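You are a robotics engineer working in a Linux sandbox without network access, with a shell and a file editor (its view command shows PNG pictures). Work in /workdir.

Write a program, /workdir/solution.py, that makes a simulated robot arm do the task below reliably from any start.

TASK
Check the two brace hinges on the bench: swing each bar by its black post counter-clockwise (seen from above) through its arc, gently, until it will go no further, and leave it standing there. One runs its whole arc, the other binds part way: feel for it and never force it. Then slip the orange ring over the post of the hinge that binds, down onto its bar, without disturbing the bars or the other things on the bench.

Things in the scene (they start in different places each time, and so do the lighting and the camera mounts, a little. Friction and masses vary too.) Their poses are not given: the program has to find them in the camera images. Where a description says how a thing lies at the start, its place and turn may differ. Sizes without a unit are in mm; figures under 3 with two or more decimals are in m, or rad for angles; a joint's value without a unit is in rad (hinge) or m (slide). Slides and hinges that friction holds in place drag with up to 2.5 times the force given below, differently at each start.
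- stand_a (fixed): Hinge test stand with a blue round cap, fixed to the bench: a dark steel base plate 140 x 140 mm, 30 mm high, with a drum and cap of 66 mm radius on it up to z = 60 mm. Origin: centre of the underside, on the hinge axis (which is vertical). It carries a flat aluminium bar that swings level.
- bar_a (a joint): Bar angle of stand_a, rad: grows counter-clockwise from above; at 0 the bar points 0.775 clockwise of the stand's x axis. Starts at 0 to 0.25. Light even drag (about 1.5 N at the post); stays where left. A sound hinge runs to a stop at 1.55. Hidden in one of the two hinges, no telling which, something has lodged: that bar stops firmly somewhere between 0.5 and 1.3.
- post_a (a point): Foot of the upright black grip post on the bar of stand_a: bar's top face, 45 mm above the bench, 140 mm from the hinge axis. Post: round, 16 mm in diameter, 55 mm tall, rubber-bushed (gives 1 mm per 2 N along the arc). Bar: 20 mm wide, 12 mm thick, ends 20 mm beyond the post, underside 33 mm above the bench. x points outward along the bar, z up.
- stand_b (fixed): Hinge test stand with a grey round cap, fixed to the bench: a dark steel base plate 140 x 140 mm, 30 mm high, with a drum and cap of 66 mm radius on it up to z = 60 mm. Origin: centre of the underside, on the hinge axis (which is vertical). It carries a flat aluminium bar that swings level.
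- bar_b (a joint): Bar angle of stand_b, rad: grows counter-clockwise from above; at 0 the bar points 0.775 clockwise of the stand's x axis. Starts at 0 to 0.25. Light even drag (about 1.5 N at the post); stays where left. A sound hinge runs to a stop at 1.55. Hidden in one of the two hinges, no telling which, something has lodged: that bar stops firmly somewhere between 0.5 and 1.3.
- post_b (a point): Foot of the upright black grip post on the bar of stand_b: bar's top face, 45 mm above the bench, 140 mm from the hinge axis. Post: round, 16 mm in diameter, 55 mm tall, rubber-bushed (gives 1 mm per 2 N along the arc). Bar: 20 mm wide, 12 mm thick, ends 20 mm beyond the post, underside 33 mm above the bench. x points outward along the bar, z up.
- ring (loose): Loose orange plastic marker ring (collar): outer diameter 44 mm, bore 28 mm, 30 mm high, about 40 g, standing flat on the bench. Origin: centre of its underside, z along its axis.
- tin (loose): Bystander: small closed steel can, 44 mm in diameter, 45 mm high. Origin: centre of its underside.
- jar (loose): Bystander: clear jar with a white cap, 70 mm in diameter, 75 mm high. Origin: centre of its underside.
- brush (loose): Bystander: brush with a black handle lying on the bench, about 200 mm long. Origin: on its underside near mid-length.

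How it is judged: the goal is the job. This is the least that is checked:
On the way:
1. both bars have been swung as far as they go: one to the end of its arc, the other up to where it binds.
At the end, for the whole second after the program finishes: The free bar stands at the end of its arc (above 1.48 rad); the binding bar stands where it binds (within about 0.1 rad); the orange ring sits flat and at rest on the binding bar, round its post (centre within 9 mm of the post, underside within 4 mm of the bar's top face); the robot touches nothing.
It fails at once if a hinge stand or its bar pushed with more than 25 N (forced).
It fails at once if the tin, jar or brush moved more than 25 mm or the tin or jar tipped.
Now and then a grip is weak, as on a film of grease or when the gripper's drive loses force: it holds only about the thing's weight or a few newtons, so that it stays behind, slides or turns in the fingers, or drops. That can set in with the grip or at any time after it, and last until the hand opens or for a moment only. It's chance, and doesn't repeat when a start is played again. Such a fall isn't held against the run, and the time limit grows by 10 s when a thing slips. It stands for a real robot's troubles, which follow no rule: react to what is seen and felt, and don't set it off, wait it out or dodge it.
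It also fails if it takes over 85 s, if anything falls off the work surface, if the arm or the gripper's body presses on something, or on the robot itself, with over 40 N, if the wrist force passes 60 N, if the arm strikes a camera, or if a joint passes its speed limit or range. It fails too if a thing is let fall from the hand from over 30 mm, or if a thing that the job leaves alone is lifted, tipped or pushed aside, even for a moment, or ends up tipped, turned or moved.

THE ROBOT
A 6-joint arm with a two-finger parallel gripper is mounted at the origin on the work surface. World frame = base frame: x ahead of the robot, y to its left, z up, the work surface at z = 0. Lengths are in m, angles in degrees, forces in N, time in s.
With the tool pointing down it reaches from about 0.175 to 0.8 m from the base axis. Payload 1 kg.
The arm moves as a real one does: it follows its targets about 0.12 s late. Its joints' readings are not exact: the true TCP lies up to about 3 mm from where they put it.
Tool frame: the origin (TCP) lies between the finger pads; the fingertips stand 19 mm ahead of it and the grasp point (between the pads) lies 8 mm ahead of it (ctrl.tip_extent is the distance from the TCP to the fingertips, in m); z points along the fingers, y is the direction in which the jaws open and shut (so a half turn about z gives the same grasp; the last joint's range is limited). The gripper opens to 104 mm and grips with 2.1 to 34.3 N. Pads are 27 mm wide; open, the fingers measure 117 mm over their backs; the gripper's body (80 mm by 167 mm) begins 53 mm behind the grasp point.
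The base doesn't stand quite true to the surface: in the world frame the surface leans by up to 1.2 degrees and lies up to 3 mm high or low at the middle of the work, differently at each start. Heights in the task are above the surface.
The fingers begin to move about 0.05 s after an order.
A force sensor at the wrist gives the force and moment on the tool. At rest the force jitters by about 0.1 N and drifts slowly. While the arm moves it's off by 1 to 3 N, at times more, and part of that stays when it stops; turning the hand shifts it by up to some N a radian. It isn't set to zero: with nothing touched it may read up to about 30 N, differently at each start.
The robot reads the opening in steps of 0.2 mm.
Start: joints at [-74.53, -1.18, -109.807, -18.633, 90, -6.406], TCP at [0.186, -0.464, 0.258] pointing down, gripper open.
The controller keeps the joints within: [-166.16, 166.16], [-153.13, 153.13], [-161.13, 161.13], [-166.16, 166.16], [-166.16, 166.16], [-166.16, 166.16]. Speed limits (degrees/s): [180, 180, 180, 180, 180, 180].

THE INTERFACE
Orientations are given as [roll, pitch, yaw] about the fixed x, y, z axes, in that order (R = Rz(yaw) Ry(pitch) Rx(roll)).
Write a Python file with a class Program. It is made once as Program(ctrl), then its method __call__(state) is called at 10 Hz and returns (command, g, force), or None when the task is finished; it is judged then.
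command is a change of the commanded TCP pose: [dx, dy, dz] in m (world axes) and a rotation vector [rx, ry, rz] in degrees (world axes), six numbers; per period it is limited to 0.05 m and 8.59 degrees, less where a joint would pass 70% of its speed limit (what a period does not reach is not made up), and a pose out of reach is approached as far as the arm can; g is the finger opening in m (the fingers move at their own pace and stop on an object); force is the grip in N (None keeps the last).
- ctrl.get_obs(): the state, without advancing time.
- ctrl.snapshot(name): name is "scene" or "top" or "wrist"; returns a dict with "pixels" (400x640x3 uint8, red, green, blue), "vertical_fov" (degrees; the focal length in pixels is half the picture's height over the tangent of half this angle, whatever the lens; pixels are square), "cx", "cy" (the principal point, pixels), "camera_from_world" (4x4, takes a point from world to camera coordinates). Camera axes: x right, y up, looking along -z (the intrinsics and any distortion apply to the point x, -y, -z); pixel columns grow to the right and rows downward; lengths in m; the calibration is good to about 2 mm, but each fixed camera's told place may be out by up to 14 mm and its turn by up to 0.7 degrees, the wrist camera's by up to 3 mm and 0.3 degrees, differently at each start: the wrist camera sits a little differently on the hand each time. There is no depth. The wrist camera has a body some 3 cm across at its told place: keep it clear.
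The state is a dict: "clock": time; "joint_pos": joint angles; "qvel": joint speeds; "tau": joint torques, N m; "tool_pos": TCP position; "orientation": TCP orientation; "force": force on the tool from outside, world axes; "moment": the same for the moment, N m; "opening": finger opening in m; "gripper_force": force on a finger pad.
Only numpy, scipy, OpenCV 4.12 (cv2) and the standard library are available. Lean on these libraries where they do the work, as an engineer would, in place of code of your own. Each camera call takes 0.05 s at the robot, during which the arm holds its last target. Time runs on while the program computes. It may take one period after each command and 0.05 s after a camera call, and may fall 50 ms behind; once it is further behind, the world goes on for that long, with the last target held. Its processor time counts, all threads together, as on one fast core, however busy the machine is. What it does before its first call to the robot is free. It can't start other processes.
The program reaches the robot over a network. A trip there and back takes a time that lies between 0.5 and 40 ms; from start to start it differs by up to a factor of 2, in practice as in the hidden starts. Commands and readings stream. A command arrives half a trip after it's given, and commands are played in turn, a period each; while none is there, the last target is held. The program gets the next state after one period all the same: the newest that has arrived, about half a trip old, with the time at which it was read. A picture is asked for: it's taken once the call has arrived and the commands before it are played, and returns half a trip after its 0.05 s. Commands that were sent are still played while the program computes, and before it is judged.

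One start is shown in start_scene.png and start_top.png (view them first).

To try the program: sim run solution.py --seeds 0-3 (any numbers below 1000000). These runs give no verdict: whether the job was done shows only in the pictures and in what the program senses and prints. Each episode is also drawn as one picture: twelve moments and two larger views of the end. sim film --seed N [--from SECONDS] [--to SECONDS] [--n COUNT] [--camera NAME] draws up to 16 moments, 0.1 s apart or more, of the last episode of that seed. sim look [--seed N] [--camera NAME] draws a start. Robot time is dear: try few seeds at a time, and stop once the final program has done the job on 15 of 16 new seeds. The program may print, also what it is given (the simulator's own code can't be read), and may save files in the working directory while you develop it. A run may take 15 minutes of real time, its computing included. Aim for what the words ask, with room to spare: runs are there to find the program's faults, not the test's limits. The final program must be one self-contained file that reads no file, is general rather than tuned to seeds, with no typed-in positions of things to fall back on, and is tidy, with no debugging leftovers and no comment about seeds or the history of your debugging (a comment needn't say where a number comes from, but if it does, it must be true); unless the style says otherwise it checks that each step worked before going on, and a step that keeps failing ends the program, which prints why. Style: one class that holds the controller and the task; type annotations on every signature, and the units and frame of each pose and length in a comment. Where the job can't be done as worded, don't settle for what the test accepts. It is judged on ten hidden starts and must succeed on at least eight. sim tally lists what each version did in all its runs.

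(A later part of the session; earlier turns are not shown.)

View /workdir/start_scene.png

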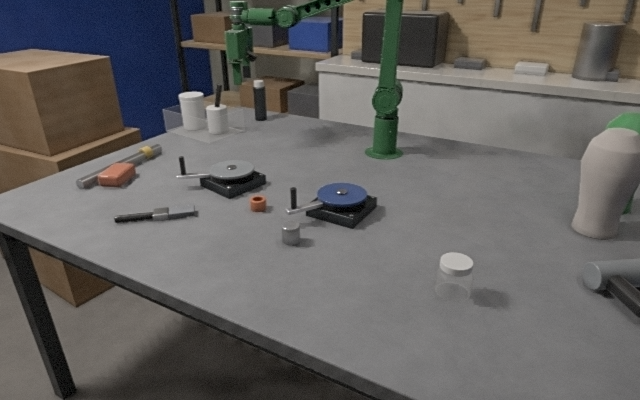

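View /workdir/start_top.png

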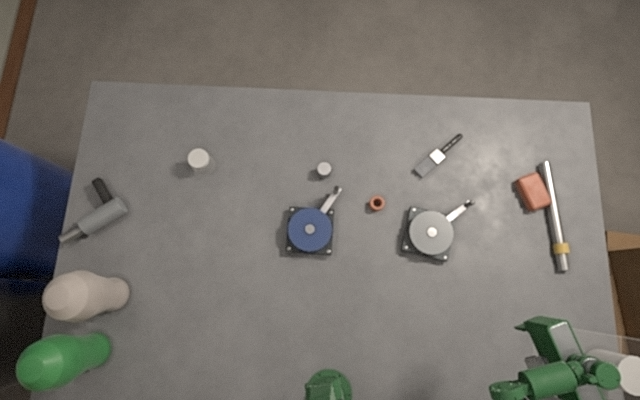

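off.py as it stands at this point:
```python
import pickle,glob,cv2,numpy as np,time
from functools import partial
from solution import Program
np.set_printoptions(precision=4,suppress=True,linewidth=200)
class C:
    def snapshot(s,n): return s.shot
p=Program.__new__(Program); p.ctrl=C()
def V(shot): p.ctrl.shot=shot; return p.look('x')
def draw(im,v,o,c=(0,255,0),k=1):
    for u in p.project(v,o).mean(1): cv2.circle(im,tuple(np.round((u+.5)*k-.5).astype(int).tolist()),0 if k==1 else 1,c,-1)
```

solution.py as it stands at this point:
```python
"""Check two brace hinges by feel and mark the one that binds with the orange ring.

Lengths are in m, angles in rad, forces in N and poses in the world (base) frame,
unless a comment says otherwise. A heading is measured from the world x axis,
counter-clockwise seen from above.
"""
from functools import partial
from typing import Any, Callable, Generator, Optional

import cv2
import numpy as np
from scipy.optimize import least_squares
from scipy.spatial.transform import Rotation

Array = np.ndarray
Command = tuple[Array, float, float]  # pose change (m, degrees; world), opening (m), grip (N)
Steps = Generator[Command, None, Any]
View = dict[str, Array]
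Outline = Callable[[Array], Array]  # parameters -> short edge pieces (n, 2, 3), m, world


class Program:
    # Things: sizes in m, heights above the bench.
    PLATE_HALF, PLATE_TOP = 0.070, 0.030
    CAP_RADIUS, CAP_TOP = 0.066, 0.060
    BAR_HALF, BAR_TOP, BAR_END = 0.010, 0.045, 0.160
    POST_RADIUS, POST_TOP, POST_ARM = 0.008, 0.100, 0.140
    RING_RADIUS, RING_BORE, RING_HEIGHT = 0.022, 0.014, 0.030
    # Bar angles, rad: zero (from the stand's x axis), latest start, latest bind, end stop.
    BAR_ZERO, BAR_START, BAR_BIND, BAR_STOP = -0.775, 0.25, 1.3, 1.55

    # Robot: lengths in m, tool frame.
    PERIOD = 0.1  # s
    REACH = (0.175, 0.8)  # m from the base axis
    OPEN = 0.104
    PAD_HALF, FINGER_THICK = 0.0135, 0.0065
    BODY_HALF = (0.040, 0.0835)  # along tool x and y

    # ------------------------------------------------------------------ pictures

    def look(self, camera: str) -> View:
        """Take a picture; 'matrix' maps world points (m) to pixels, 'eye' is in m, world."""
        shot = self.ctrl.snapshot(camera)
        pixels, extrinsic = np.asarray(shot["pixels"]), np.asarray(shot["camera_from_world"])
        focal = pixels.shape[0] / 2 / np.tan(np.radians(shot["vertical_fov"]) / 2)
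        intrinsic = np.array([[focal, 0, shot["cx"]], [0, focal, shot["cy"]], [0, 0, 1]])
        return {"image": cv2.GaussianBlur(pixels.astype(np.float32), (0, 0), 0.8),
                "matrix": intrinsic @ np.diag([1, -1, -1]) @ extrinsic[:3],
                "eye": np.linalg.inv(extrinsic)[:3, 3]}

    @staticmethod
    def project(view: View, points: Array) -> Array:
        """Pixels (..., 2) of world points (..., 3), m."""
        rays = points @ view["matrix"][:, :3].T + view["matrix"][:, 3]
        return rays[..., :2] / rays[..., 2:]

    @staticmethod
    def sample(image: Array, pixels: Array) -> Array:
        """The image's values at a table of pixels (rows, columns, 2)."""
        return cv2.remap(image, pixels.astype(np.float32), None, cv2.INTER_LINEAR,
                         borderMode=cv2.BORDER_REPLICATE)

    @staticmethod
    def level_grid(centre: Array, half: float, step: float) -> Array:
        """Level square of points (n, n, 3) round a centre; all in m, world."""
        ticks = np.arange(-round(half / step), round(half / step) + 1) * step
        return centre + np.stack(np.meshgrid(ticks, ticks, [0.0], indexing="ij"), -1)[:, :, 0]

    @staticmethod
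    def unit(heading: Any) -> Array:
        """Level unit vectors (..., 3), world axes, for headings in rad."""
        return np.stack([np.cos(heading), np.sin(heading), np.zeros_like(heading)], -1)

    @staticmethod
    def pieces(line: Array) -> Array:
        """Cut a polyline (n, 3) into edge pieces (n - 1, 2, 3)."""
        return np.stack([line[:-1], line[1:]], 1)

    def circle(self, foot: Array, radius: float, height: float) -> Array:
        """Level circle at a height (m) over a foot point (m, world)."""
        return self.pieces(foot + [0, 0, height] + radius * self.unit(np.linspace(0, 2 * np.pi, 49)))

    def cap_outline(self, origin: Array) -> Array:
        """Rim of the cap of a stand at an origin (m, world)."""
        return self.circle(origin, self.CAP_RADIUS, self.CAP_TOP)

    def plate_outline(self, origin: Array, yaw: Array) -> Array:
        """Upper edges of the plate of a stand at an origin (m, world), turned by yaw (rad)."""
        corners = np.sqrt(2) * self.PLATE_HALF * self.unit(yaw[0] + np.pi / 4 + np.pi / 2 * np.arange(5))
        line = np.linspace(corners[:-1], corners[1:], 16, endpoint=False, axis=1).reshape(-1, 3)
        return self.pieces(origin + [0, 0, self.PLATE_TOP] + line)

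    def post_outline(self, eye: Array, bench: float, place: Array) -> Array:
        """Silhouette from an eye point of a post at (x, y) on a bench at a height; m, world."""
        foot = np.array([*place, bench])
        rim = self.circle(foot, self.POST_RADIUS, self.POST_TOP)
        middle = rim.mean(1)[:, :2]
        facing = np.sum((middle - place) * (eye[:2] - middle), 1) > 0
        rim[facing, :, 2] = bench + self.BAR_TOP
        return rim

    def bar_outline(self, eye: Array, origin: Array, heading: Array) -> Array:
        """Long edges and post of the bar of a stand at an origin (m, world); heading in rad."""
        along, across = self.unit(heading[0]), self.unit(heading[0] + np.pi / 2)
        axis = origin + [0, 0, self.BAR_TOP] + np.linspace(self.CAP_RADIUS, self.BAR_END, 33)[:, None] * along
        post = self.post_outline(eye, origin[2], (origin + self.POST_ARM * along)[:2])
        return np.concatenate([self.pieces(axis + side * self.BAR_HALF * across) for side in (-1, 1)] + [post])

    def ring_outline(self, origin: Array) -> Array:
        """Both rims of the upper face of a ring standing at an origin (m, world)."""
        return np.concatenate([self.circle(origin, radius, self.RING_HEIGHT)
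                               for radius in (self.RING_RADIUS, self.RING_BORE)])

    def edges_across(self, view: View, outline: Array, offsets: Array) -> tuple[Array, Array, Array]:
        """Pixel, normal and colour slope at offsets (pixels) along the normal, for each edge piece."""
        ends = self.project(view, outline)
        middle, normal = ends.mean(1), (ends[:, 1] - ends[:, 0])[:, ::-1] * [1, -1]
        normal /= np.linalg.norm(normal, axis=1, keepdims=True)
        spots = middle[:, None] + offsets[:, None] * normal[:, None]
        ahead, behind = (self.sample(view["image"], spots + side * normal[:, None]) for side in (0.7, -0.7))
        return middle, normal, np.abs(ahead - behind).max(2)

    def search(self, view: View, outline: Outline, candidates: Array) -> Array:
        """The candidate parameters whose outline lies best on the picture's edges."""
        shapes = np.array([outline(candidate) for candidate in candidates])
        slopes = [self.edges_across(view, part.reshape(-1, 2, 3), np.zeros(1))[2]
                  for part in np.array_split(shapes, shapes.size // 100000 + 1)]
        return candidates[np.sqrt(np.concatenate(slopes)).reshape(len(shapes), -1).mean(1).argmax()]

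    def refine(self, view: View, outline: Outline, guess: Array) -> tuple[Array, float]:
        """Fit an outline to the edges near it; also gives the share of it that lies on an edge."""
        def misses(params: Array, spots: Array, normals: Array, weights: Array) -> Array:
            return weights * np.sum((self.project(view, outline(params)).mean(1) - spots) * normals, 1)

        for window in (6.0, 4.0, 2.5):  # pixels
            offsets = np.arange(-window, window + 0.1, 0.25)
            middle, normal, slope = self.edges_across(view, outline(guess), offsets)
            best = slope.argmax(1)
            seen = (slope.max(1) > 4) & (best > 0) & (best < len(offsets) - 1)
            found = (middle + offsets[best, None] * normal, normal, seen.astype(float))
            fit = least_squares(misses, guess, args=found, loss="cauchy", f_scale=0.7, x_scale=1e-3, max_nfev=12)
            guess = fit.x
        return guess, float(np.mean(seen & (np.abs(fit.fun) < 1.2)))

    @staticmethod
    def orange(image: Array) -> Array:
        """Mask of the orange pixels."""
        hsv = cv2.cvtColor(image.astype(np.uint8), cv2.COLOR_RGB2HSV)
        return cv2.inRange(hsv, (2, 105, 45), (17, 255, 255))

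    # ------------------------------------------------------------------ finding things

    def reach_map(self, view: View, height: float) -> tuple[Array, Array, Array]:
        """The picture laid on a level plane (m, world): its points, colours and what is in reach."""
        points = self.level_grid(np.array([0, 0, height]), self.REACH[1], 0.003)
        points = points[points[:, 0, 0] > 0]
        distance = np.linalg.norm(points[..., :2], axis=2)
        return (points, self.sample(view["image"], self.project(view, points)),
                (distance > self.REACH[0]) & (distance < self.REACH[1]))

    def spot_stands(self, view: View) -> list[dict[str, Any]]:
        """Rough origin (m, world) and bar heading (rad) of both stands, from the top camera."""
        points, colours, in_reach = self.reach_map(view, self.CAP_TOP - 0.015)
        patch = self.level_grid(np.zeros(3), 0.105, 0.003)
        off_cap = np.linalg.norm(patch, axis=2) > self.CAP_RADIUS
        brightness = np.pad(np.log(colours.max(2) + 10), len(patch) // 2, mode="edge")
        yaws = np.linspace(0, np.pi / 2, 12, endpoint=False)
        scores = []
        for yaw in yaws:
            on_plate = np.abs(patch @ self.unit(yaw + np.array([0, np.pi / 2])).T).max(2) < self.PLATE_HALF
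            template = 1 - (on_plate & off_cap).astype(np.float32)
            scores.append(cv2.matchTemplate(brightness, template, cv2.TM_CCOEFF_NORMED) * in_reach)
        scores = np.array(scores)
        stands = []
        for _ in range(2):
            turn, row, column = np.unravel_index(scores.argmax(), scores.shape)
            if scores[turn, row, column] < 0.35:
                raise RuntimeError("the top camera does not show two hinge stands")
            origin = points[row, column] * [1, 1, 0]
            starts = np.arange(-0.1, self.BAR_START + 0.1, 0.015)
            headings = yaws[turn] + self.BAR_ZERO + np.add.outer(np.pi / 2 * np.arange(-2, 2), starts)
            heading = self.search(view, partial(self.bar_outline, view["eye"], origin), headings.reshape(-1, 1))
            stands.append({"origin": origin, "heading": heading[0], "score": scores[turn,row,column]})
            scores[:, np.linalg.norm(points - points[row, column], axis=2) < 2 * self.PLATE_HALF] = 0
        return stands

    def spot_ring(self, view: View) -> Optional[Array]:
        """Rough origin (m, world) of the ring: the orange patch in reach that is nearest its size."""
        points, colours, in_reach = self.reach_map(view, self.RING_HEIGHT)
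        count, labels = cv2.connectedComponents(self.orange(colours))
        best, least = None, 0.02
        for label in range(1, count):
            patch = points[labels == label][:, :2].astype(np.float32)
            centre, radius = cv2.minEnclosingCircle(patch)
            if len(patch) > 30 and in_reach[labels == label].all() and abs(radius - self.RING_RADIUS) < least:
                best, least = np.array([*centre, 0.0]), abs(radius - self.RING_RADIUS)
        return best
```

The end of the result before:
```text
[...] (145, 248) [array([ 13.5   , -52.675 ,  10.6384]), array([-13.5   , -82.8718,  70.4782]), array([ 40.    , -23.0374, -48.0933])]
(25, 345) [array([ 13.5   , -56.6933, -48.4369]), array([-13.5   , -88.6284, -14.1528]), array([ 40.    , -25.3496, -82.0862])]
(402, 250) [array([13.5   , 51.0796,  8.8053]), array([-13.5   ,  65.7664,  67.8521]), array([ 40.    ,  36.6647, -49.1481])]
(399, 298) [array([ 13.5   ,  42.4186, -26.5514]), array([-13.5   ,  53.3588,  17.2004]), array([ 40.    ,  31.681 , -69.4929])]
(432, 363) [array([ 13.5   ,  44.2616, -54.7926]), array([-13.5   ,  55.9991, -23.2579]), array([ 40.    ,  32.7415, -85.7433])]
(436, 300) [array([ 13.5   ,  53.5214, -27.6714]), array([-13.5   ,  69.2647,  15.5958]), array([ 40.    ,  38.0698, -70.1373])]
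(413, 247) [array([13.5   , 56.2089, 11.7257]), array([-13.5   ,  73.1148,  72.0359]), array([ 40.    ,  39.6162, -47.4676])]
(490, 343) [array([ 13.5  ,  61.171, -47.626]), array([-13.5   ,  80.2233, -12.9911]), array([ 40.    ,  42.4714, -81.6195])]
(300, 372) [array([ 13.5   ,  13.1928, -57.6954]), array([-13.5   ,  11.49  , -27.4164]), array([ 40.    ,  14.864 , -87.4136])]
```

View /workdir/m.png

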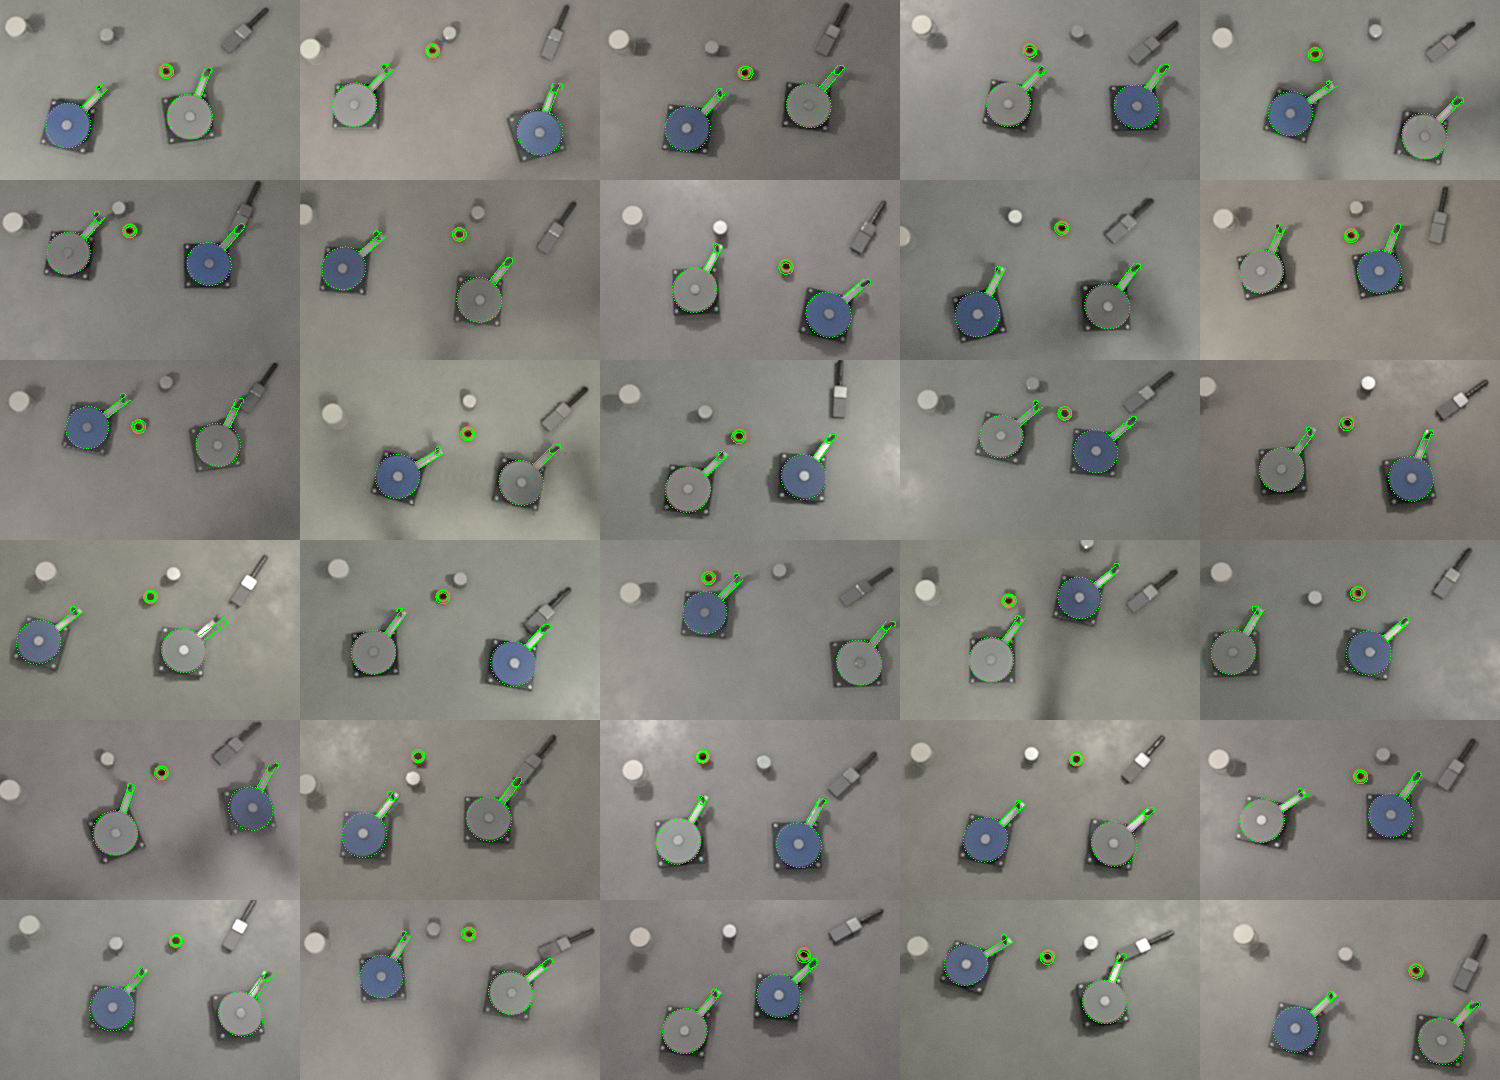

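```bash
cd /workdir; python3 - <<'E'
s=open('solution.py').read()
head,rest=s.split("    # ------------------------------------------------------------------ pictures\n")
head=head[:head.index("    # Robot: lengths")]+'''    # Robot: lengths in m, tool frame.
    PERIOD = 0.1  # s
    REACH = (0.175, 0.8)  # m from the base axis
    OPEN = 0.104
    GRASP_POINT = 0.008  # ahead of the TCP
    PAD_HALF, FINGER_THICK = 0.0135, 0.0065
    BODY_HALF, BODY_BEHIND = (0.040, 0.0835), 0.045  # along x and y; behind the TCP

    # Choices: heights in m above the bench, openings in m, speeds in m/s, forces in N.
    TRAVEL_HEIGHT = 0.150  # TCP; fingers and a held ring pass over the posts
    PUSH_HEIGHT = 0.095  # TCP while a finger pad pushes a post
    GRASP_HEIGHT = 0.024  # grasp point above the ring's underside
    POST_OPENING, RING_OPENING = 0.040, 0.060
    SWING_SPEED, TOUCH_SPEED = 0.018, 0.010
    STOP_FORCE, TOUCH_FORCE = 7.0, 4.0  # a bar drags with up to 3.75 N
    PUSH_GRIP, RING_GRIP = 8.0, 12.0
    TRIES = 4

    def __init__(self, ctrl: Any) -> None:
        self.ctrl = ctrl
        self.state = ctrl.get_obs()
        self.position, self.rotation = self.measured()  # commanded TCP pose (m, world)
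        self.opening, self.grip = self.OPEN, self.RING_GRIP
        self.stands: list[Stand] = []
        self.ring = np.zeros(3)  # the ring's origin as last seen (m, world)
        self.camera = np.zeros(3)  # the wrist camera's place (m, tool frame)
        self.steps = self.task()

    def __call__(self, state: dict[str, Any]) -> Optional[Command]:
        self.state = state
        try:
            return next(self.steps, None)
        except RuntimeError as reason:
            print(f"Stopped: {reason}")
            return None

'''
head=head.replace("View = dict[str, Array]\n","View = dict[str, Array]\nStand = dict[str, Any]  # origin, post (foot on the bench): m, world; yaw, heading of the bar: rad\n")
rest=rest.replace('''{"origin": origin, "heading": heading[0], "score": scores[turn,row,column]}''','''{"origin": origin, "yaw": heading[0] - self.BAR_ZERO - self.BAR_START / 2,
                           "heading": heading[0]}''').replace("< 0.35:","< 0.25:")
a=rest.index("    def post_outline"); b=rest.index("    def edges_across")
rest=rest[:a]+'''    def post_outline(self, bench: float, place: Array) -> Array:
        """Upper rim of a post at (x, y) on a bench at a height; m, world."""
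        return self.circle(np.array([*place, bench]), self.POST_RADIUS, self.POST_TOP)

    def bar_outline(self, origin: Array, heading: Array) -> Array:
        """Long edges and post of the bar of a stand at an origin (m, world); heading in rad."""
        along, across = self.unit(heading[0]), self.unit(heading[0] + np.pi / 2)
        axis = origin + [0, 0, self.BAR_TOP] + np.linspace(self.CAP_RADIUS, self.BAR_END, 49)[:, None] * along
        post = self.post_outline(origin[2], (origin + self.POST_ARM * along)[:2])[::2]
        return np.concatenate([self.pieces(axis + side * self.BAR_HALF * across) for side in (-1, 1)] + [post])

    def ring_outline(self, origin: Array) -> Array:
        """Both rims of the upper face of a ring standing at an origin (m, world)."""
        return np.concatenate([self.circle(origin, radius, self.RING_HEIGHT)
                               for radius in (self.RING_RADIUS, self.RING_BORE)])

'''+rest[b:]
rest=rest.replace('partial(self.bar_outline, view["eye"], origin)','partial(self.bar_outline, origin)')
a=rest.index("    def search"); b=rest.index("    def refine")
rest=rest[:a]+'''    def best_fitting(self, view: View, outlines: Array) -> int:
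        """Index of the outline (m, world) that lies best on the picture's edges."""
        slopes = [self.edges_across(view, part.reshape(-1, 2, 3), np.zeros(1))[2]
                  for part in np.array_split(outlines, outlines.size // 100000 + 1)]
        return int(np.sqrt(np.concatenate(slopes)).reshape(len(outlines), -1).mean(1).argmax())

    def search_turn(self, view: View, outline: Outline, angles: Array) -> float:
        """The angle (rad) at which an outline fits best."""
        return float(angles[self.best_fitting(view, np.array([outline(angle) for angle in angles[:, None]]))])

    def search_place(self, view: View, outline: Outline, places: Array) -> Array:
        """The place (m, world) at which an outline fits best."""
        places = places.reshape(-1, 3)
        return places[self.best_fitting(view, outline(np.zeros(3))[::2] + places[:, None, None])]

'''+rest[b:]
rest=rest.replace('''self.search(view, partial(self.bar_outline, origin), headings.reshape(-1, 1))''','''self.search_turn(view, partial(self.bar_outline, origin), headings.ravel())''').replace('heading[0] - self.BAR_ZERO - self.BAR_START / 2,\n                           "heading": heading[0]}','heading - self.BAR_ZERO - self.BAR_START / 2, "heading": heading}')
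rest+='''
    def measure_stand(self, view: View, stand: Stand) -> bool:
        """Update a stand's origin, bar heading and post (m, rad, world) from a wrist picture."""
        origin = self.search_place(view, self.cap_outline, self.level_grid(stand["origin"], 0.036, 0.002))
        origin, cap_seen = self.refine(view, self.cap_outline, origin)
        heading = self.search_turn(view, partial(self.bar_outline, origin),
                                   stand["heading"] + np.arange(-0.35, 0.35, 0.005))
        post, post_seen = self.refine(view, partial(self.post_outline, origin[2]),
                                      (origin + self.POST_ARM * self.unit(heading))[:2])
        arm = post - origin[:2]
        self.dbg("stand", origin, cap_seen, heading, np.arctan2(arm[1], arm[0]), post, post_seen, np.linalg.norm(arm))
        if min(cap_seen, post_seen) < 0.45 or abs(np.linalg.norm(arm) - self.POST_ARM) > 0.005:
            return False
        stand.update(origin=origin, heading=np.arctan2(arm[1], arm[0]), post=np.array([*post, origin[2]]))
        return True

    def bar_angle(self, stand: Stand) -> float:
        """Angle of a stand's bar along its arc, rad."""
        return float((stand["heading"] - stand["yaw"] - self.BAR_ZERO + np.pi) % (2 * np.pi) - np.pi)

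    # ------------------------------------------------------------------ moving

    @staticmethod
    def hand(yaw: float, tilt: float = 0.0) -> Rotation:
        """Tool pointing down (world): x at a heading, leaning about the jaws' axis; rad."""
        return Rotation.from_euler("xyz", [np.pi, tilt, yaw])

    def measured(self) -> tuple[Array, Rotation]:
        """TCP pose (m, world) as the robot reads it."""
        return np.array(self.state["tool_pos"]), Rotation.from_euler("xyz", self.state["orientation"], degrees=True)

    def command(self, position: Array, rotation: Rotation) -> Command:
        """One period's order that takes the commanded TCP to a pose (m, world)."""
        change = np.r_[position - self.position, (rotation * self.rotation.inv()).as_rotvec(degrees=True)]
        self.position, self.rotation = position, rotation
        return change, self.opening, self.grip

    def hold(self, periods: int) -> Steps:
        """Stand still; returns the mean wrist force (N, world) over the later half."""
        forces = []
        for _ in range(periods):
            yield self.command(self.position, self.rotation)
            forces.append(self.state["force"])
        return np.mean(forces[periods // 2:], 0)

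    def glide(self, position: Array, rotation: Optional[Rotation] = None, speed: float = 0.35) -> Steps:
        """Move the TCP smoothly in a straight line to a pose (m, world) at a top speed (m/s)."""
        start, facing = self.position, self.rotation
        turn = np.zeros(3) if rotation is None else (rotation * facing.inv()).as_rotvec()
        distance, angle = np.linalg.norm(position - start), np.linalg.norm(turn)
        duration = max(1.5 * distance / speed, np.sqrt(6 * distance / 1.0), 1.5 * angle / 1.3, np.sqrt(angle))
        for phase in np.linspace(0, 1, int(duration / self.PERIOD) + 2)[1:]:
            share = phase * phase * (3 - 2 * phase)
            yield self.command(start + share * (position - start), Rotation.from_rotvec(share * turn) * facing)

    def arrive(self, position: Array, rotation: Rotation) -> Steps:
        """Go to a pose (m, world) in free space, come to rest and take up what is left of the error."""
        for _ in range(self.TRIES):
            yield from self.glide(position, rotation)
            yield from self.hold(3)
            self.position, self.rotation = self.measured()
            if np.linalg.norm(self.position - position) < 0.0015:
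                return
        if np.linalg.norm(self.position - position) > 0.004:
            raise RuntimeError(f"the arm does not reach {position.round(3)}")

    def lower(self, height: float, speed: float, limit: float, zero: Array) -> Steps:
        """Lower the TCP to a height (m, world); stops, and returns True, at a force limit (N) off zero."""
        while self.position[2] > height:
            if np.linalg.norm(self.state["force"] - zero) > limit:
                self.dbg("touch", self.state["force"] - zero, self.state["tool_pos"], self.position)
                yield self.command(np.r_[self.position[:2], self.state["tool_pos"][2]], self.rotation)
                return True
            yield self.command(np.r_[self.position[:2], max(height, self.position[2] - speed * self.PERIOD)],
                               self.rotation)
        return False

    def rise(self) -> Steps:
        """Go straight up until the hand can travel over everything."""
        height = max(stand["origin"][2] for stand in self.stands) + self.TRAVEL_HEIGHT
        if self.position[2] < height - 0.005:
            yield from self.glide(np.r_[self.position[:2], height], speed=0.25)

    def look_down(self, eye: Array, yaw: float) -> Steps:
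        """Bring the wrist camera to a point (m, world), the hand at a heading (rad); returns its view."""
        rotation = self.hand(yaw)
        yield from self.rise()
        yield from self.glide(eye - rotation.apply(self.camera), rotation)
        yield from self.hold(3)
        self.position, self.rotation = self.measured()
        return self.look("wrist")

    # ------------------------------------------------------------------ the hinges

    def survey(self, stand: Stand) -> Steps:
        """Measure a stand from straight above its post; returns the view."""
        self.opening = self.OPEN
        for attempt in range(self.TRIES):
            eye = stand["origin"] + self.POST_ARM * self.unit(stand["heading"]) + [0, 0, 0.32 + 0.02 * attempt]
            view = yield from self.look_down(eye, stand["heading"] + 0.15 * attempt)
            if self.measure_stand(view, stand):
                return view
        raise RuntimeError("the wrist camera cannot make out a hinge and its post")

    def on_arc(self, stand: Stand, heading: float) -> tuple[Array, Rotation]:
        """TCP pose (m, world) on the post's arc at a heading (rad), the jaws along the arc."""
        return stand["origin"] + self.POST_ARM * self.unit(heading) + [0, 0, self.PUSH_HEIGHT], self.hand(heading)

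    def swing(self, stand: Stand) -> Steps:
        """Push a post round with the inside of one open finger until the bar is felt to stop."""
        slack = (self.POST_OPENING / 2 - self.POST_RADIUS) / self.POST_ARM  # rad from mid-jaw to the pad
        self.opening, self.grip = self.POST_OPENING, self.PUSH_GRIP
        heading = stand["heading"]
        position, rotation = self.on_arc(stand, heading)
        yield from self.rise()
        yield from self.arrive(np.r_[position[:2], stand["origin"][2] + self.TRAVEL_HEIGHT], rotation)
        yield from self.glide(position, rotation, speed=0.12)
        zero = yield from self.hold(4)
        last = heading + slack + self.BAR_STOP - self.bar_angle(stand) + 0.15
        for _ in range(self.TRIES):
            while (zero - self.state["force"]) @ self.unit(heading + np.pi / 2) < self.STOP_FORCE:
                if heading > last:
                    raise RuntimeError("a bar met no stop within its arc")
                heading += self.SWING_SPEED * self.PERIOD / self.POST_ARM
                self.trace.append((self.state["clock"], heading, *(self.rotation.inv().apply(self.state["force"]-zero)), self.state["opening"], self.state["gripper_force"], (self.position-self.state["tool_pos"])@self.unit(heading+np.pi/2)))
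                yield self.command(*self.on_arc(stand, heading))
            # A true stop is a force that stays at rest and goes when the finger backs off.
            heading -= self.SWING_SPEED * self.PERIOD / self.POST_ARM
            yield self.command(*self.on_arc(stand, heading))
            pressed = yield from self.hold(3)
            heading -= slack
            yield from self.glide(*self.on_arc(stand, heading))
            zero = yield from self.hold(4)
            self.dbg("stop", (zero - pressed) @ self.unit(heading + np.pi / 2), heading)
            if (zero - pressed) @ self.unit(heading + np.pi / 2) > self.STOP_FORCE - 1.5:
                stand["heading"] = heading
                yield from self.rise()
                return
        raise RuntimeError("the force on a post never settles into a firm stop")

    # ------------------------------------------------------------------ the task

    def task(self) -> Steps:
        top = self.look("top")
        self.camera = self.rotation.inv().apply(self.look("wrist")["eye"] - self.position)
        self.stands = self.spot_stands(top)
        self.ring = self.spot_ring(top)
        if np.linalg.norm(self.stands[0]["origin"] - self.position) > np.linalg.norm(self.stands[1]["origin"] - self.position):
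            self.stands.reverse()
        for stand in self.stands:
            view = yield from self.survey(stand)
            stand["yaw"] = self.search_turn(view, partial(self.plate_outline, stand["origin"]), stand["heading"] - self.BAR_ZERO - np.arange(-0.1, 0.35, 0.005))
            self.dbg("start angle", self.bar_angle(stand))
            yield from self.swing(stand)
            yield from self.survey(stand)
            self.dbg("end angle", self.bar_angle(stand))
        yaw = np.arctan2(self.ring[1], self.ring[0])
        view = yield from self.look_down(self.ring + 0.04 * self.unit(yaw) + [0, 0, 0.29], yaw)
        o = self.search_place(view, self.ring_outline, self.level_grid(self.ring, .036, .002))
        self.dbg("ring", self.refine(view, self.ring_outline, o))
'''
open('solution.py','w').write(head+"    # ------------------------------------------------------------------ pictures\n"+rest)
E
cat > devtail.py <<'E'

import pickle, time
np.set_printoptions(precision=4,suppress=True,linewidth=200)
_P=Program
class _C:
    def __init__(s,c): s.c=c; s.shots=[]; s.tip_extent=c.tip_extent
    def get_obs(s): return s.c.get_obs()
    def snapshot(s,n):
        d=s.c.snapshot(n); s.shots.append(dict(d,name=n,st=s.o.state,stands=[dict(a) for a in s.o.stands],ring=s.o.ring)); return d
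class Program(_P):
    def __init__(s,c):
        s.trace=[]; s.log=[]; cc=_C(c); cc.o=s; s.fn=f'data/run_{time.time_ns()}.pkl'; print(s.fn); super().__init__(cc)
    def dbg(s,*a): print(f"{s.state['clock']:.1f}",*[np.round(x,4) if isinstance(x,(float,np.floating)) else x for x in a])
    def __call__(s,st):
        s.log.append(dict(st,cmd=s.position))
        r=None
        try: r=super().__call__(st); return r
        finally:
            if r is None or 84.0<st['clock']<84.12: pickle.dump((s.log,s.ctrl.shots,s.trace),open(s.fn,'wb'))
E
cat > go.sh <<'E'
cat solution.py devtail.py $2 > dev.py; sim run dev.py --seeds $1
E
sh go.sh 0-1
```

```text
seed 0: ran (33.55 s, 0.08 s of it while the program computed)
  peaks (forces smoothed over 0.04 s; joint_speed as a share of its limit): {'wrist_N': 12.06, 'joint_speed': 0.53}
  printed:
    data/run_1799213516059060685.pkl
    2.5 stand [ 0.4313 -0.1323 -0.0051] 0.6875 -0.4291 -0.4258 [ 0.5595 -0.1904] 1.0 0.1407
    2.5 start angle 0.23
    17.1 stop 10.913 0.9157
    18.9 stand [ 0.4326 -0.1349 -0.005 ] 0.7083 0.8757 0.8785 [ 0.5214 -0.0278] 1.0 0.1392
    18.9 end angle 1.5342
    21.2 stand [ 0.4117  0.2305 -0.0031] 0.8125 -0.7768 -0.7729 [0.5135 0.1313] 1.0 0.1422
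    21.2 start angle 0.24
    28.7 stop 8.2448 -0.3314
    30.4 stand [ 0.4119  0.2291 -0.0025] 0.7708 -0.3664 -0.365 [0.5442 0.1785] 1.0 0.1417
    30.4 end angle 0.6479
    32.2 ring (array([ 0.5787, -0.072 , -0.0042]), 0.9479166666666666)
seed 1: ran (39.53 s, 0.07 s of it while the program computed)
  peaks (forces smoothed over 0.04 s; joint_speed as a share of its limit): {'wrist_N': 12.46, 'joint_speed': 0.52}
  printed:
    data/run_1799213516059034935.pkl
    1.9 stand [ 0.3786 -0.2692 -0.004 ] 0.8333 -0.415 -0.4152 [ 0.5089 -0.3266] 0.8333 0.1423
    1.9 start angle 0.125
    14.3 stop 11.1792 0.6433
    16.0 stand [ 0.377  -0.2716 -0.0029] 0.7917 0.5983 0.601 [ 0.4937 -0.1916] 1.0 0.1415
    16.0 end angle 1.1412
    18.6 stand [ 0.4863  0.285  -0.0064] 0.7083 -0.7559 -0.7524 [0.59   0.1879] 1.0 0.142
    18.6 start angle 0.075
    34.7 stop 8.4467 0.7819
    36.4 stand [ 0.4836  0.2816 -0.0035] 0.6667 0.7169 0.7226 [0.5892 0.3748] 0.9792 0.1409
    36.4 end angle 1.5499
    38.1 ring (array([ 0.6577,  0.0377, -0.0077]), 0.9166666666666666)
seed 0 drawn, picture: /workdir/pics/film_3_0.png
seed 1 drawn, picture: /workdir/pics/film_3_1.png
2 run
```

```bash
cd /workdir; cat > t4.py <<'E'
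from off import *
ims=[]
for f in sorted(glob.glob('data/run*'))[-2:]:
    log,sh,tr=pickle.load(open(f,'rb')); tr=np.array(tr)
    cut=np.where(np.diff(tr[:,0])>1)[0][0]+1
    for t in (tr[:cut],tr[cut:]):
        print(t[:12:2]);print('mid',t[15:-12].mean(0),t[15:-12].std(0),t[15:-12,3].min(),t[15:-12,3].max()); print(t[-9:])
        for s in log:
            if t[-1,0]<s['clock']<t[-1,0]+1.5: print('   ',round(s['clock'],1),s['force'].round(1),s['opening'],round(s['gripper_force'],1),(s['cmd']-s['tool_pos']))
    ims+= [s['pixels'][:,:,::-1] for s in sh[-3:]]
cv2.imwrite('m.png',np.hstack([np.vstack(ims[:3]),np.vstack(ims[3:])]))
E
python3 t4.py
```

View /workdir/m.png

```text
[[ 4.1917 -0.4024  0.0237  0.1304 -0.0584  0.04    0.      0.    ]
 [ 4.3917 -0.3767 -0.1116  0.3476 -0.5051  0.04    0.      0.0027]
 [ 4.5917 -0.351   0.3262  0.4863 -0.3409  0.04    0.      0.0025]
 [ 4.7917 -0.3252  0.0555  0.2768 -0.3491  0.04    0.      0.0023]
 [ 4.9917 -0.2995  1.1977  2.7906  1.3389  0.04    1.0095  0.003 ]
 [ 5.1917 -0.2738  1.8041  3.4718  1.7407  0.04    1.5775  0.0038]]
mid [ 8.7917  0.189  -2.2459  2.5615  0.4213  0.04    1.2941  0.0024] [1.8184 0.2338 0.6668 0.4282 1.0226 0.     0.0403 0.    ] 1.4620444717210395 3.5867424459425856
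[[12.2917  0.639  -2.1314  2.5273 -1.0325  0.04    1.2938  0.0025]
 [12.3917  0.6519 -2.2365  2.9687 -0.4968  0.04    1.289   0.0025]
 [12.4917  0.6648 -2.4471  1.9137 -1.2302  0.04    1.2902  0.0025]
 [12.5917  0.6776 -1.4032  1.8832 -0.8117  0.04    1.3069  0.0025]
 [12.6917  0.6905 -2.495   2.1602 -1.2042  0.04    1.422   0.0025]
 [12.7917  0.7033 -2.6728  3.2997 -0.1935  0.04    1.8137  0.0027]
 [12.8917  0.7162 -1.5353  4.8991  0.7756  0.04    2.3765  0.0028]
 [12.9917  0.729  -1.7348  6.7971  1.4003  0.04    3.0371  0.0031]
 [13.0917  0.7419 -0.514   6.8907  3.2091  0.04    3.9385  0.0034]]
    13.2 [  7.9 -21.9 -11.2] 0.04018 4.9 [-0.0023  0.003  -0.0002]
    13.3 [  9.7 -22.3 -12.1] 0.04018 5.6 [-0.0003  0.0009 -0.0003]
    13.4 [  9.8 -22.4 -12.4] 0.04018 5.6 [-0.0003  0.0008 -0.0003]
    13.5 [ 10.  -22.5 -12.2] 0.04018 5.6 [-0.0003  0.0008 -0.0003]
    13.6 [ 10.3 -22.6 -12. ] 0.04018 5.6 [-0.0003  0.0008 -0.0003]
    13.7 [  9.9 -22.4 -13.2] 0.04018 5.5 [ 0.0016 -0.0016 -0.0003]
    13.8 [  6.9 -21.1 -10.8] 0.04018 3.9 [ 0.0041 -0.0051 -0.0002]
    13.9 [  2.1 -18.7  -7. ] 0.040016 1.1 [ 0.0037 -0.0051 -0.    ]
    14.0 [  3.3 -14.5  -6.7] 0.040016 0.0 [ 0.001  -0.0044  0.0004]
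    14.1 [  2.8 -13.8  -6.6] 0.040016 0.0 [-0.0001 -0.0038  0.0006]
    14.2 [  3.2 -14.4  -6.1] 0.040016 0.0 [-0.0003 -0.0026  0.0005]
    14.3 [  2.4 -13.8  -6.6] 0.040016 0.0 [-0.0003 -0.0017  0.0004]
    14.4 [  2.3 -14.3  -6.9] 0.040016 0.0 [-0.0001 -0.0011  0.0047]
    14.5 [  2.3 -13.4  -8. ] 0.040016 0.0 [ 0.0006 -0.0009  0.0136]
[[20.8583 -0.7395  0.0976  0.0629  0.1578  0.04    0.     -0.0002]
 [21.0583 -0.7138 -0.1531  0.1316  0.2713  0.04    0.      0.0033]
 [21.2583 -0.6881 -0.9872 -0.819   0.7752  0.04    0.      0.003 ]
 [21.4583 -0.6624 -0.7376 -0.5303 -0.0284  0.04    0.      0.0025]
 [21.6583 -0.6366 -2.0104  1.8638 -1.6305  0.04    1.2595  0.0029]
 [21.8583 -0.6109 -2.1331  2.1132 -1.6179  0.04    1.2576  0.0029]]
mid [27.3083  0.0898 -0.6034  1.6952  0.8463  0.04    1.3079  0.0022] [2.8866 0.3711 1.6198 0.4094 1.0043 0.     0.1106 0.0003] 0.7532601601020618 2.747958566447153
[[32.6583  0.7776  2.2872  2.1453 -0.1915  0.04    1.4525  0.002 ]
 [32.7583  0.7905  1.6952  1.2331 -1.2463  0.04    1.444   0.002 ]
 [32.8583  0.8034  1.8373  1.9226 -1.434   0.04    1.4312  0.002 ]
 [32.9583  0.8162  1.7682  1.6375 -1.3052  0.04    1.4143  0.002 ]
 [33.0583  0.8291  0.7483  1.5206 -1.4097  0.04    1.3914  0.0021]
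 [33.1583  0.8419  1.581   2.4725 -1.3282  0.04    1.9208  0.0026]
 [33.2583  0.8548  2.2893  4.7148 -1.4266  0.04    2.6083  0.0037]
 [33.3583  0.8676  2.2722  5.4768 -0.0032  0.04    3.2578  0.0048]
 [33.4583  0.8805  3.1889  6.757   0.614   0.04    3.8721  0.0059]]
    33.6 [ 10.5 -17.3  -7.9] 0.04018 4.5 [-0.0049  0.0052 -0.    ]
    33.7 [ 12.2 -17.9  -8.1] 0.04018 5.0 [-0.003   0.0038 -0.    ]
    33.8 [ 12.5 -17.9  -8.7] 0.04018 5.0 [-0.0031  0.0038 -0.0001]
    33.9 [ 12.8 -17.4  -8.6] 0.04018 5.1 [-0.0031  0.0038 -0.0001]
    34.0 [ 12.9 -17.6  -8.7] 0.04018 5.1 [-0.0031  0.0038 -0.0001]
    34.1 [ 13.2 -17.3  -8.7] 0.04018 5.1 [-0.0008  0.0016 -0.0001]
    34.2 [ 13.5 -14.6 -11.5] 0.04018 4.6 [ 0.0028 -0.0019 -0.0003]
    34.3 [  8.9 -14.7  -8.1] 0.040016 2.6 [ 0.0037 -0.0028 -0.0003]
    34.4 [  6.2 -15.   -6.9] 0.040016 1.4 [ 0.0026 -0.0021 -0.0004]
    34.5 [  4.6 -14.8  -6.3] 0.040016 1.0 [ 0.0023 -0.0019 -0.0003]
    34.6 [  3.3 -15.3  -5.3] 0.040016 0.7 [ 0.002  -0.0018 -0.0002]
    34.7 [  3.3 -14.8  -5.8] 0.040016 0.4 [ 0.0018 -0.0017  0.0002]
    34.8 [  3.  -14.7  -6.9] 0.040016 0.3 [ 0.0017 -0.0014  0.0048]
    34.9 [  2.9 -15.1  -8.3] 0.040016 0.2 [ 0.0022 -0.0007  0.0151]
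[[ 4.775  -0.4129  0.0188  0.1058 -0.1145  0.04    0.     -0.0003]
 [ 4.975  -0.3872  0.1833  0.3382  0.4324  0.04    0.      0.0025]
 [ 5.175  -0.3615  0.0449  1.1932  0.3438  0.04    0.      0.0019]
 [ 5.375  -0.3358 -0.1686 -0.3964  0.0113  0.04    0.      0.0018]
 [ 5.575  -0.31   -0.1237 -0.0441 -0.0601  0.04    0.      0.0018]
 [ 5.775  -0.2843  0.0202  0.4602 -0.0366  0.04    0.1205  0.0047]]
mid [10.475   0.32   -2.0703  3.5533 -1.3939  0.04    1.6131  0.002 ] [2.4536 0.3155 1.1446 0.4082 0.9954 0.     0.0596 0.0001] 2.7323185608627587 4.434805369190078
[[15.075   0.9114 -3.5468  3.2526 -1.1393  0.04    1.5558  0.0021]
 [15.175   0.9242 -3.487   3.2712 -0.9628  0.04    1.5436  0.0021]
 [15.275   0.9371 -3.5066  3.7658 -0.3458  0.04    1.5444  0.0021]
 [15.375   0.95   -3.72    4.1456 -0.5583  0.04    1.5536  0.0021]
 [15.475   0.9628 -3.8629  3.4862 -0.5508  0.04    1.5442  0.0021]
 [15.575   0.9757 -4.3617  3.9892 -0.9473  0.04    1.5377  0.0021]
 [15.675   0.9885 -3.0045  4.389  -0.3094  0.04    1.5526  0.0021]
 [15.775   1.0014 -3.0782  4.2477  0.4123  0.04    1.958   0.0022]
 [15.875   1.0142 -2.6003  6.9962  2.0979  0.04    3.2804  0.0027]]
    16.0 [ 14.4   9.8 -31.2] 0.040016 4.5 [-0.0027  0.0016 -0.0001]
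    16.1 [ 16.    8.8 -32. ] 0.04018 5.4 [-0.0004  0.0002 -0.0001]
    16.2 [ 16.2   8.9 -32.2] 0.04018 5.4 [-0.0004  0.0002 -0.0001]
    16.3 [ 16.4   8.9 -32.1] 0.04018 5.4 [-0.0004  0.0002 -0.0001]
    16.4 [ 16.2   8.8 -32.4] 0.04018 5.4 [-0.0004  0.0002 -0.0001]
    16.5 [ 15.9   9.2 -32.8] 0.04018 5.3 [ 0.002  -0.0016 -0.0001]
    16.6 [ 11.8   9.9 -30.2] 0.04018 3.5 [ 0.0052 -0.0042 -0.    ]
    16.7 [  7.5  13.9 -26.1] 0.040016 0.7 [ 0.0047 -0.005   0.0002]
    16.8 [  6.9  15.  -27. ] 0.040016 0.0 [ 0.0023 -0.0053  0.0008]
    16.9 [  7.7  14.9 -26.7] 0.040016 0.0 [ 0.0009 -0.0053  0.0006]
    17.0 [  6.8  14.7 -27.1] 0.040016 0.0 [ 0.0004 -0.0041  0.0005]
    17.1 [  7.5  15.1 -26.5] 0.040016 0.0 [ 0.0002 -0.0028  0.0004]
    17.2 [  7.1  15.2 -26.8] 0.040016 0.0 [ 0.0002 -0.0017  0.0037]
    17.3 [  7.7  14.8 -27.5] 0.040016 0.0 [ 0.0007 -0.0011  0.0106]
[[23.4083 -0.76    0.0461  0.0872 -0.0454  0.04    0.     -0.0001]
 [23.6083 -0.7343  0.7823  0.2276  0.5359  0.04    0.      0.0032]
 [23.8083 -0.7086  0.8177 -0.5003  0.1584  0.04    0.      0.0028]
 [24.0083 -0.6829  0.14    0.3994 -0.0208  0.04    0.      0.0024]
 [24.2083 -0.6571  0.5513  0.223  -0.2035  0.04    0.      0.0022]
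 [24.4083 -0.6314 -1.5604  3.2726 -1.8712  0.04    1.3882  0.0033]]
mid [25.6083 -0.4771  2.6363  4.0076  1.8408  0.04    1.7014  0.0024] [0.432  0.0555 0.6184 0.3942 0.5573 0.     0.0245 0.0005] 3.1252318197488935 4.596476216755604
[[26.7083 -0.3357  2.7095  4.0685  0.6927  0.04    1.7266  0.002 ]
 [26.8083 -0.3229  2.6037  4.5498  0.4952  0.04    1.7235  0.002 ]
 [26.9083 -0.31    2.4585  3.4807  0.3743  0.04    1.7196  0.002 ]
 [27.0083 -0.2971  2.7503  4.5953 -0.5745  0.04    1.7148  0.0019]
 [27.1083 -0.2843  3.5001  3.4211 -0.1096  0.04    1.7091  0.0019]
 [27.2083 -0.2714  2.0326  4.3602 -0.8126  0.04    1.7151  0.0019]
 [27.3083 -0.2586  2.6673  4.4066 -0.3269  0.04    1.9032  0.002 ]
 [27.4083 -0.2457  1.5013  5.2569 -2.3829  0.04    2.2477  0.0022]
 [27.5083 -0.2329  0.9719  5.5661 -3.7609  0.04    2.7904  0.0025]]
    27.6 [  5.1   9.7 -22.3] 0.040016 3.4 [ 0.0006  0.0029 -0.0001]
    27.7 [  3.9   9.  -21.7] 0.040016 3.9 [-0.0001  0.0002 -0.    ]
    27.8 [  4.4   8.8 -21.8] 0.040016 3.8 [-0.0001  0.0003 -0.    ]
    27.9 [  4.4   8.6 -22.2] 0.040016 3.8 [-0.0001  0.0003 -0.    ]
    28.0 [  4.2   8.5 -22.1] 0.040016 3.8 [-0.0001  0.0003 -0.    ]
    28.1 [  4.3   9.1 -22.2] 0.040016 3.7 [-0.001  -0.0026 -0.    ]
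    28.2 [  6.5  12.1 -23.4] 0.040016 2.4 [-0.0024 -0.0068 -0.0001]
    28.3 [  7.3  15.7 -26.8] 0.040016 0.2 [-0.001  -0.0079  0.0007]
    28.4 [  7.1  15.6 -26.7] 0.040016 0.0 [ 0.0013 -0.0058  0.0016]
    28.5 [  7.4  15.9 -27. ] 0.040016 0.0 [ 0.0017 -0.0052  0.0012]
    28.6 [  7.8  15.6 -27.7] 0.040016 0.0 [ 0.0012 -0.0034  0.0007]
    28.7 [  7.7  16.6 -27. ] 0.040016 0.0 [ 0.0008 -0.0021  0.0005]
    28.8 [  7.6  16.2 -27. ] 0.040016 0.0 [ 0.0004 -0.0011  0.004 ]
    28.9 [  7.3  15.9 -27.3] 0.040016 0.0 [ 0.0013 -0.0003  0.0116]
```

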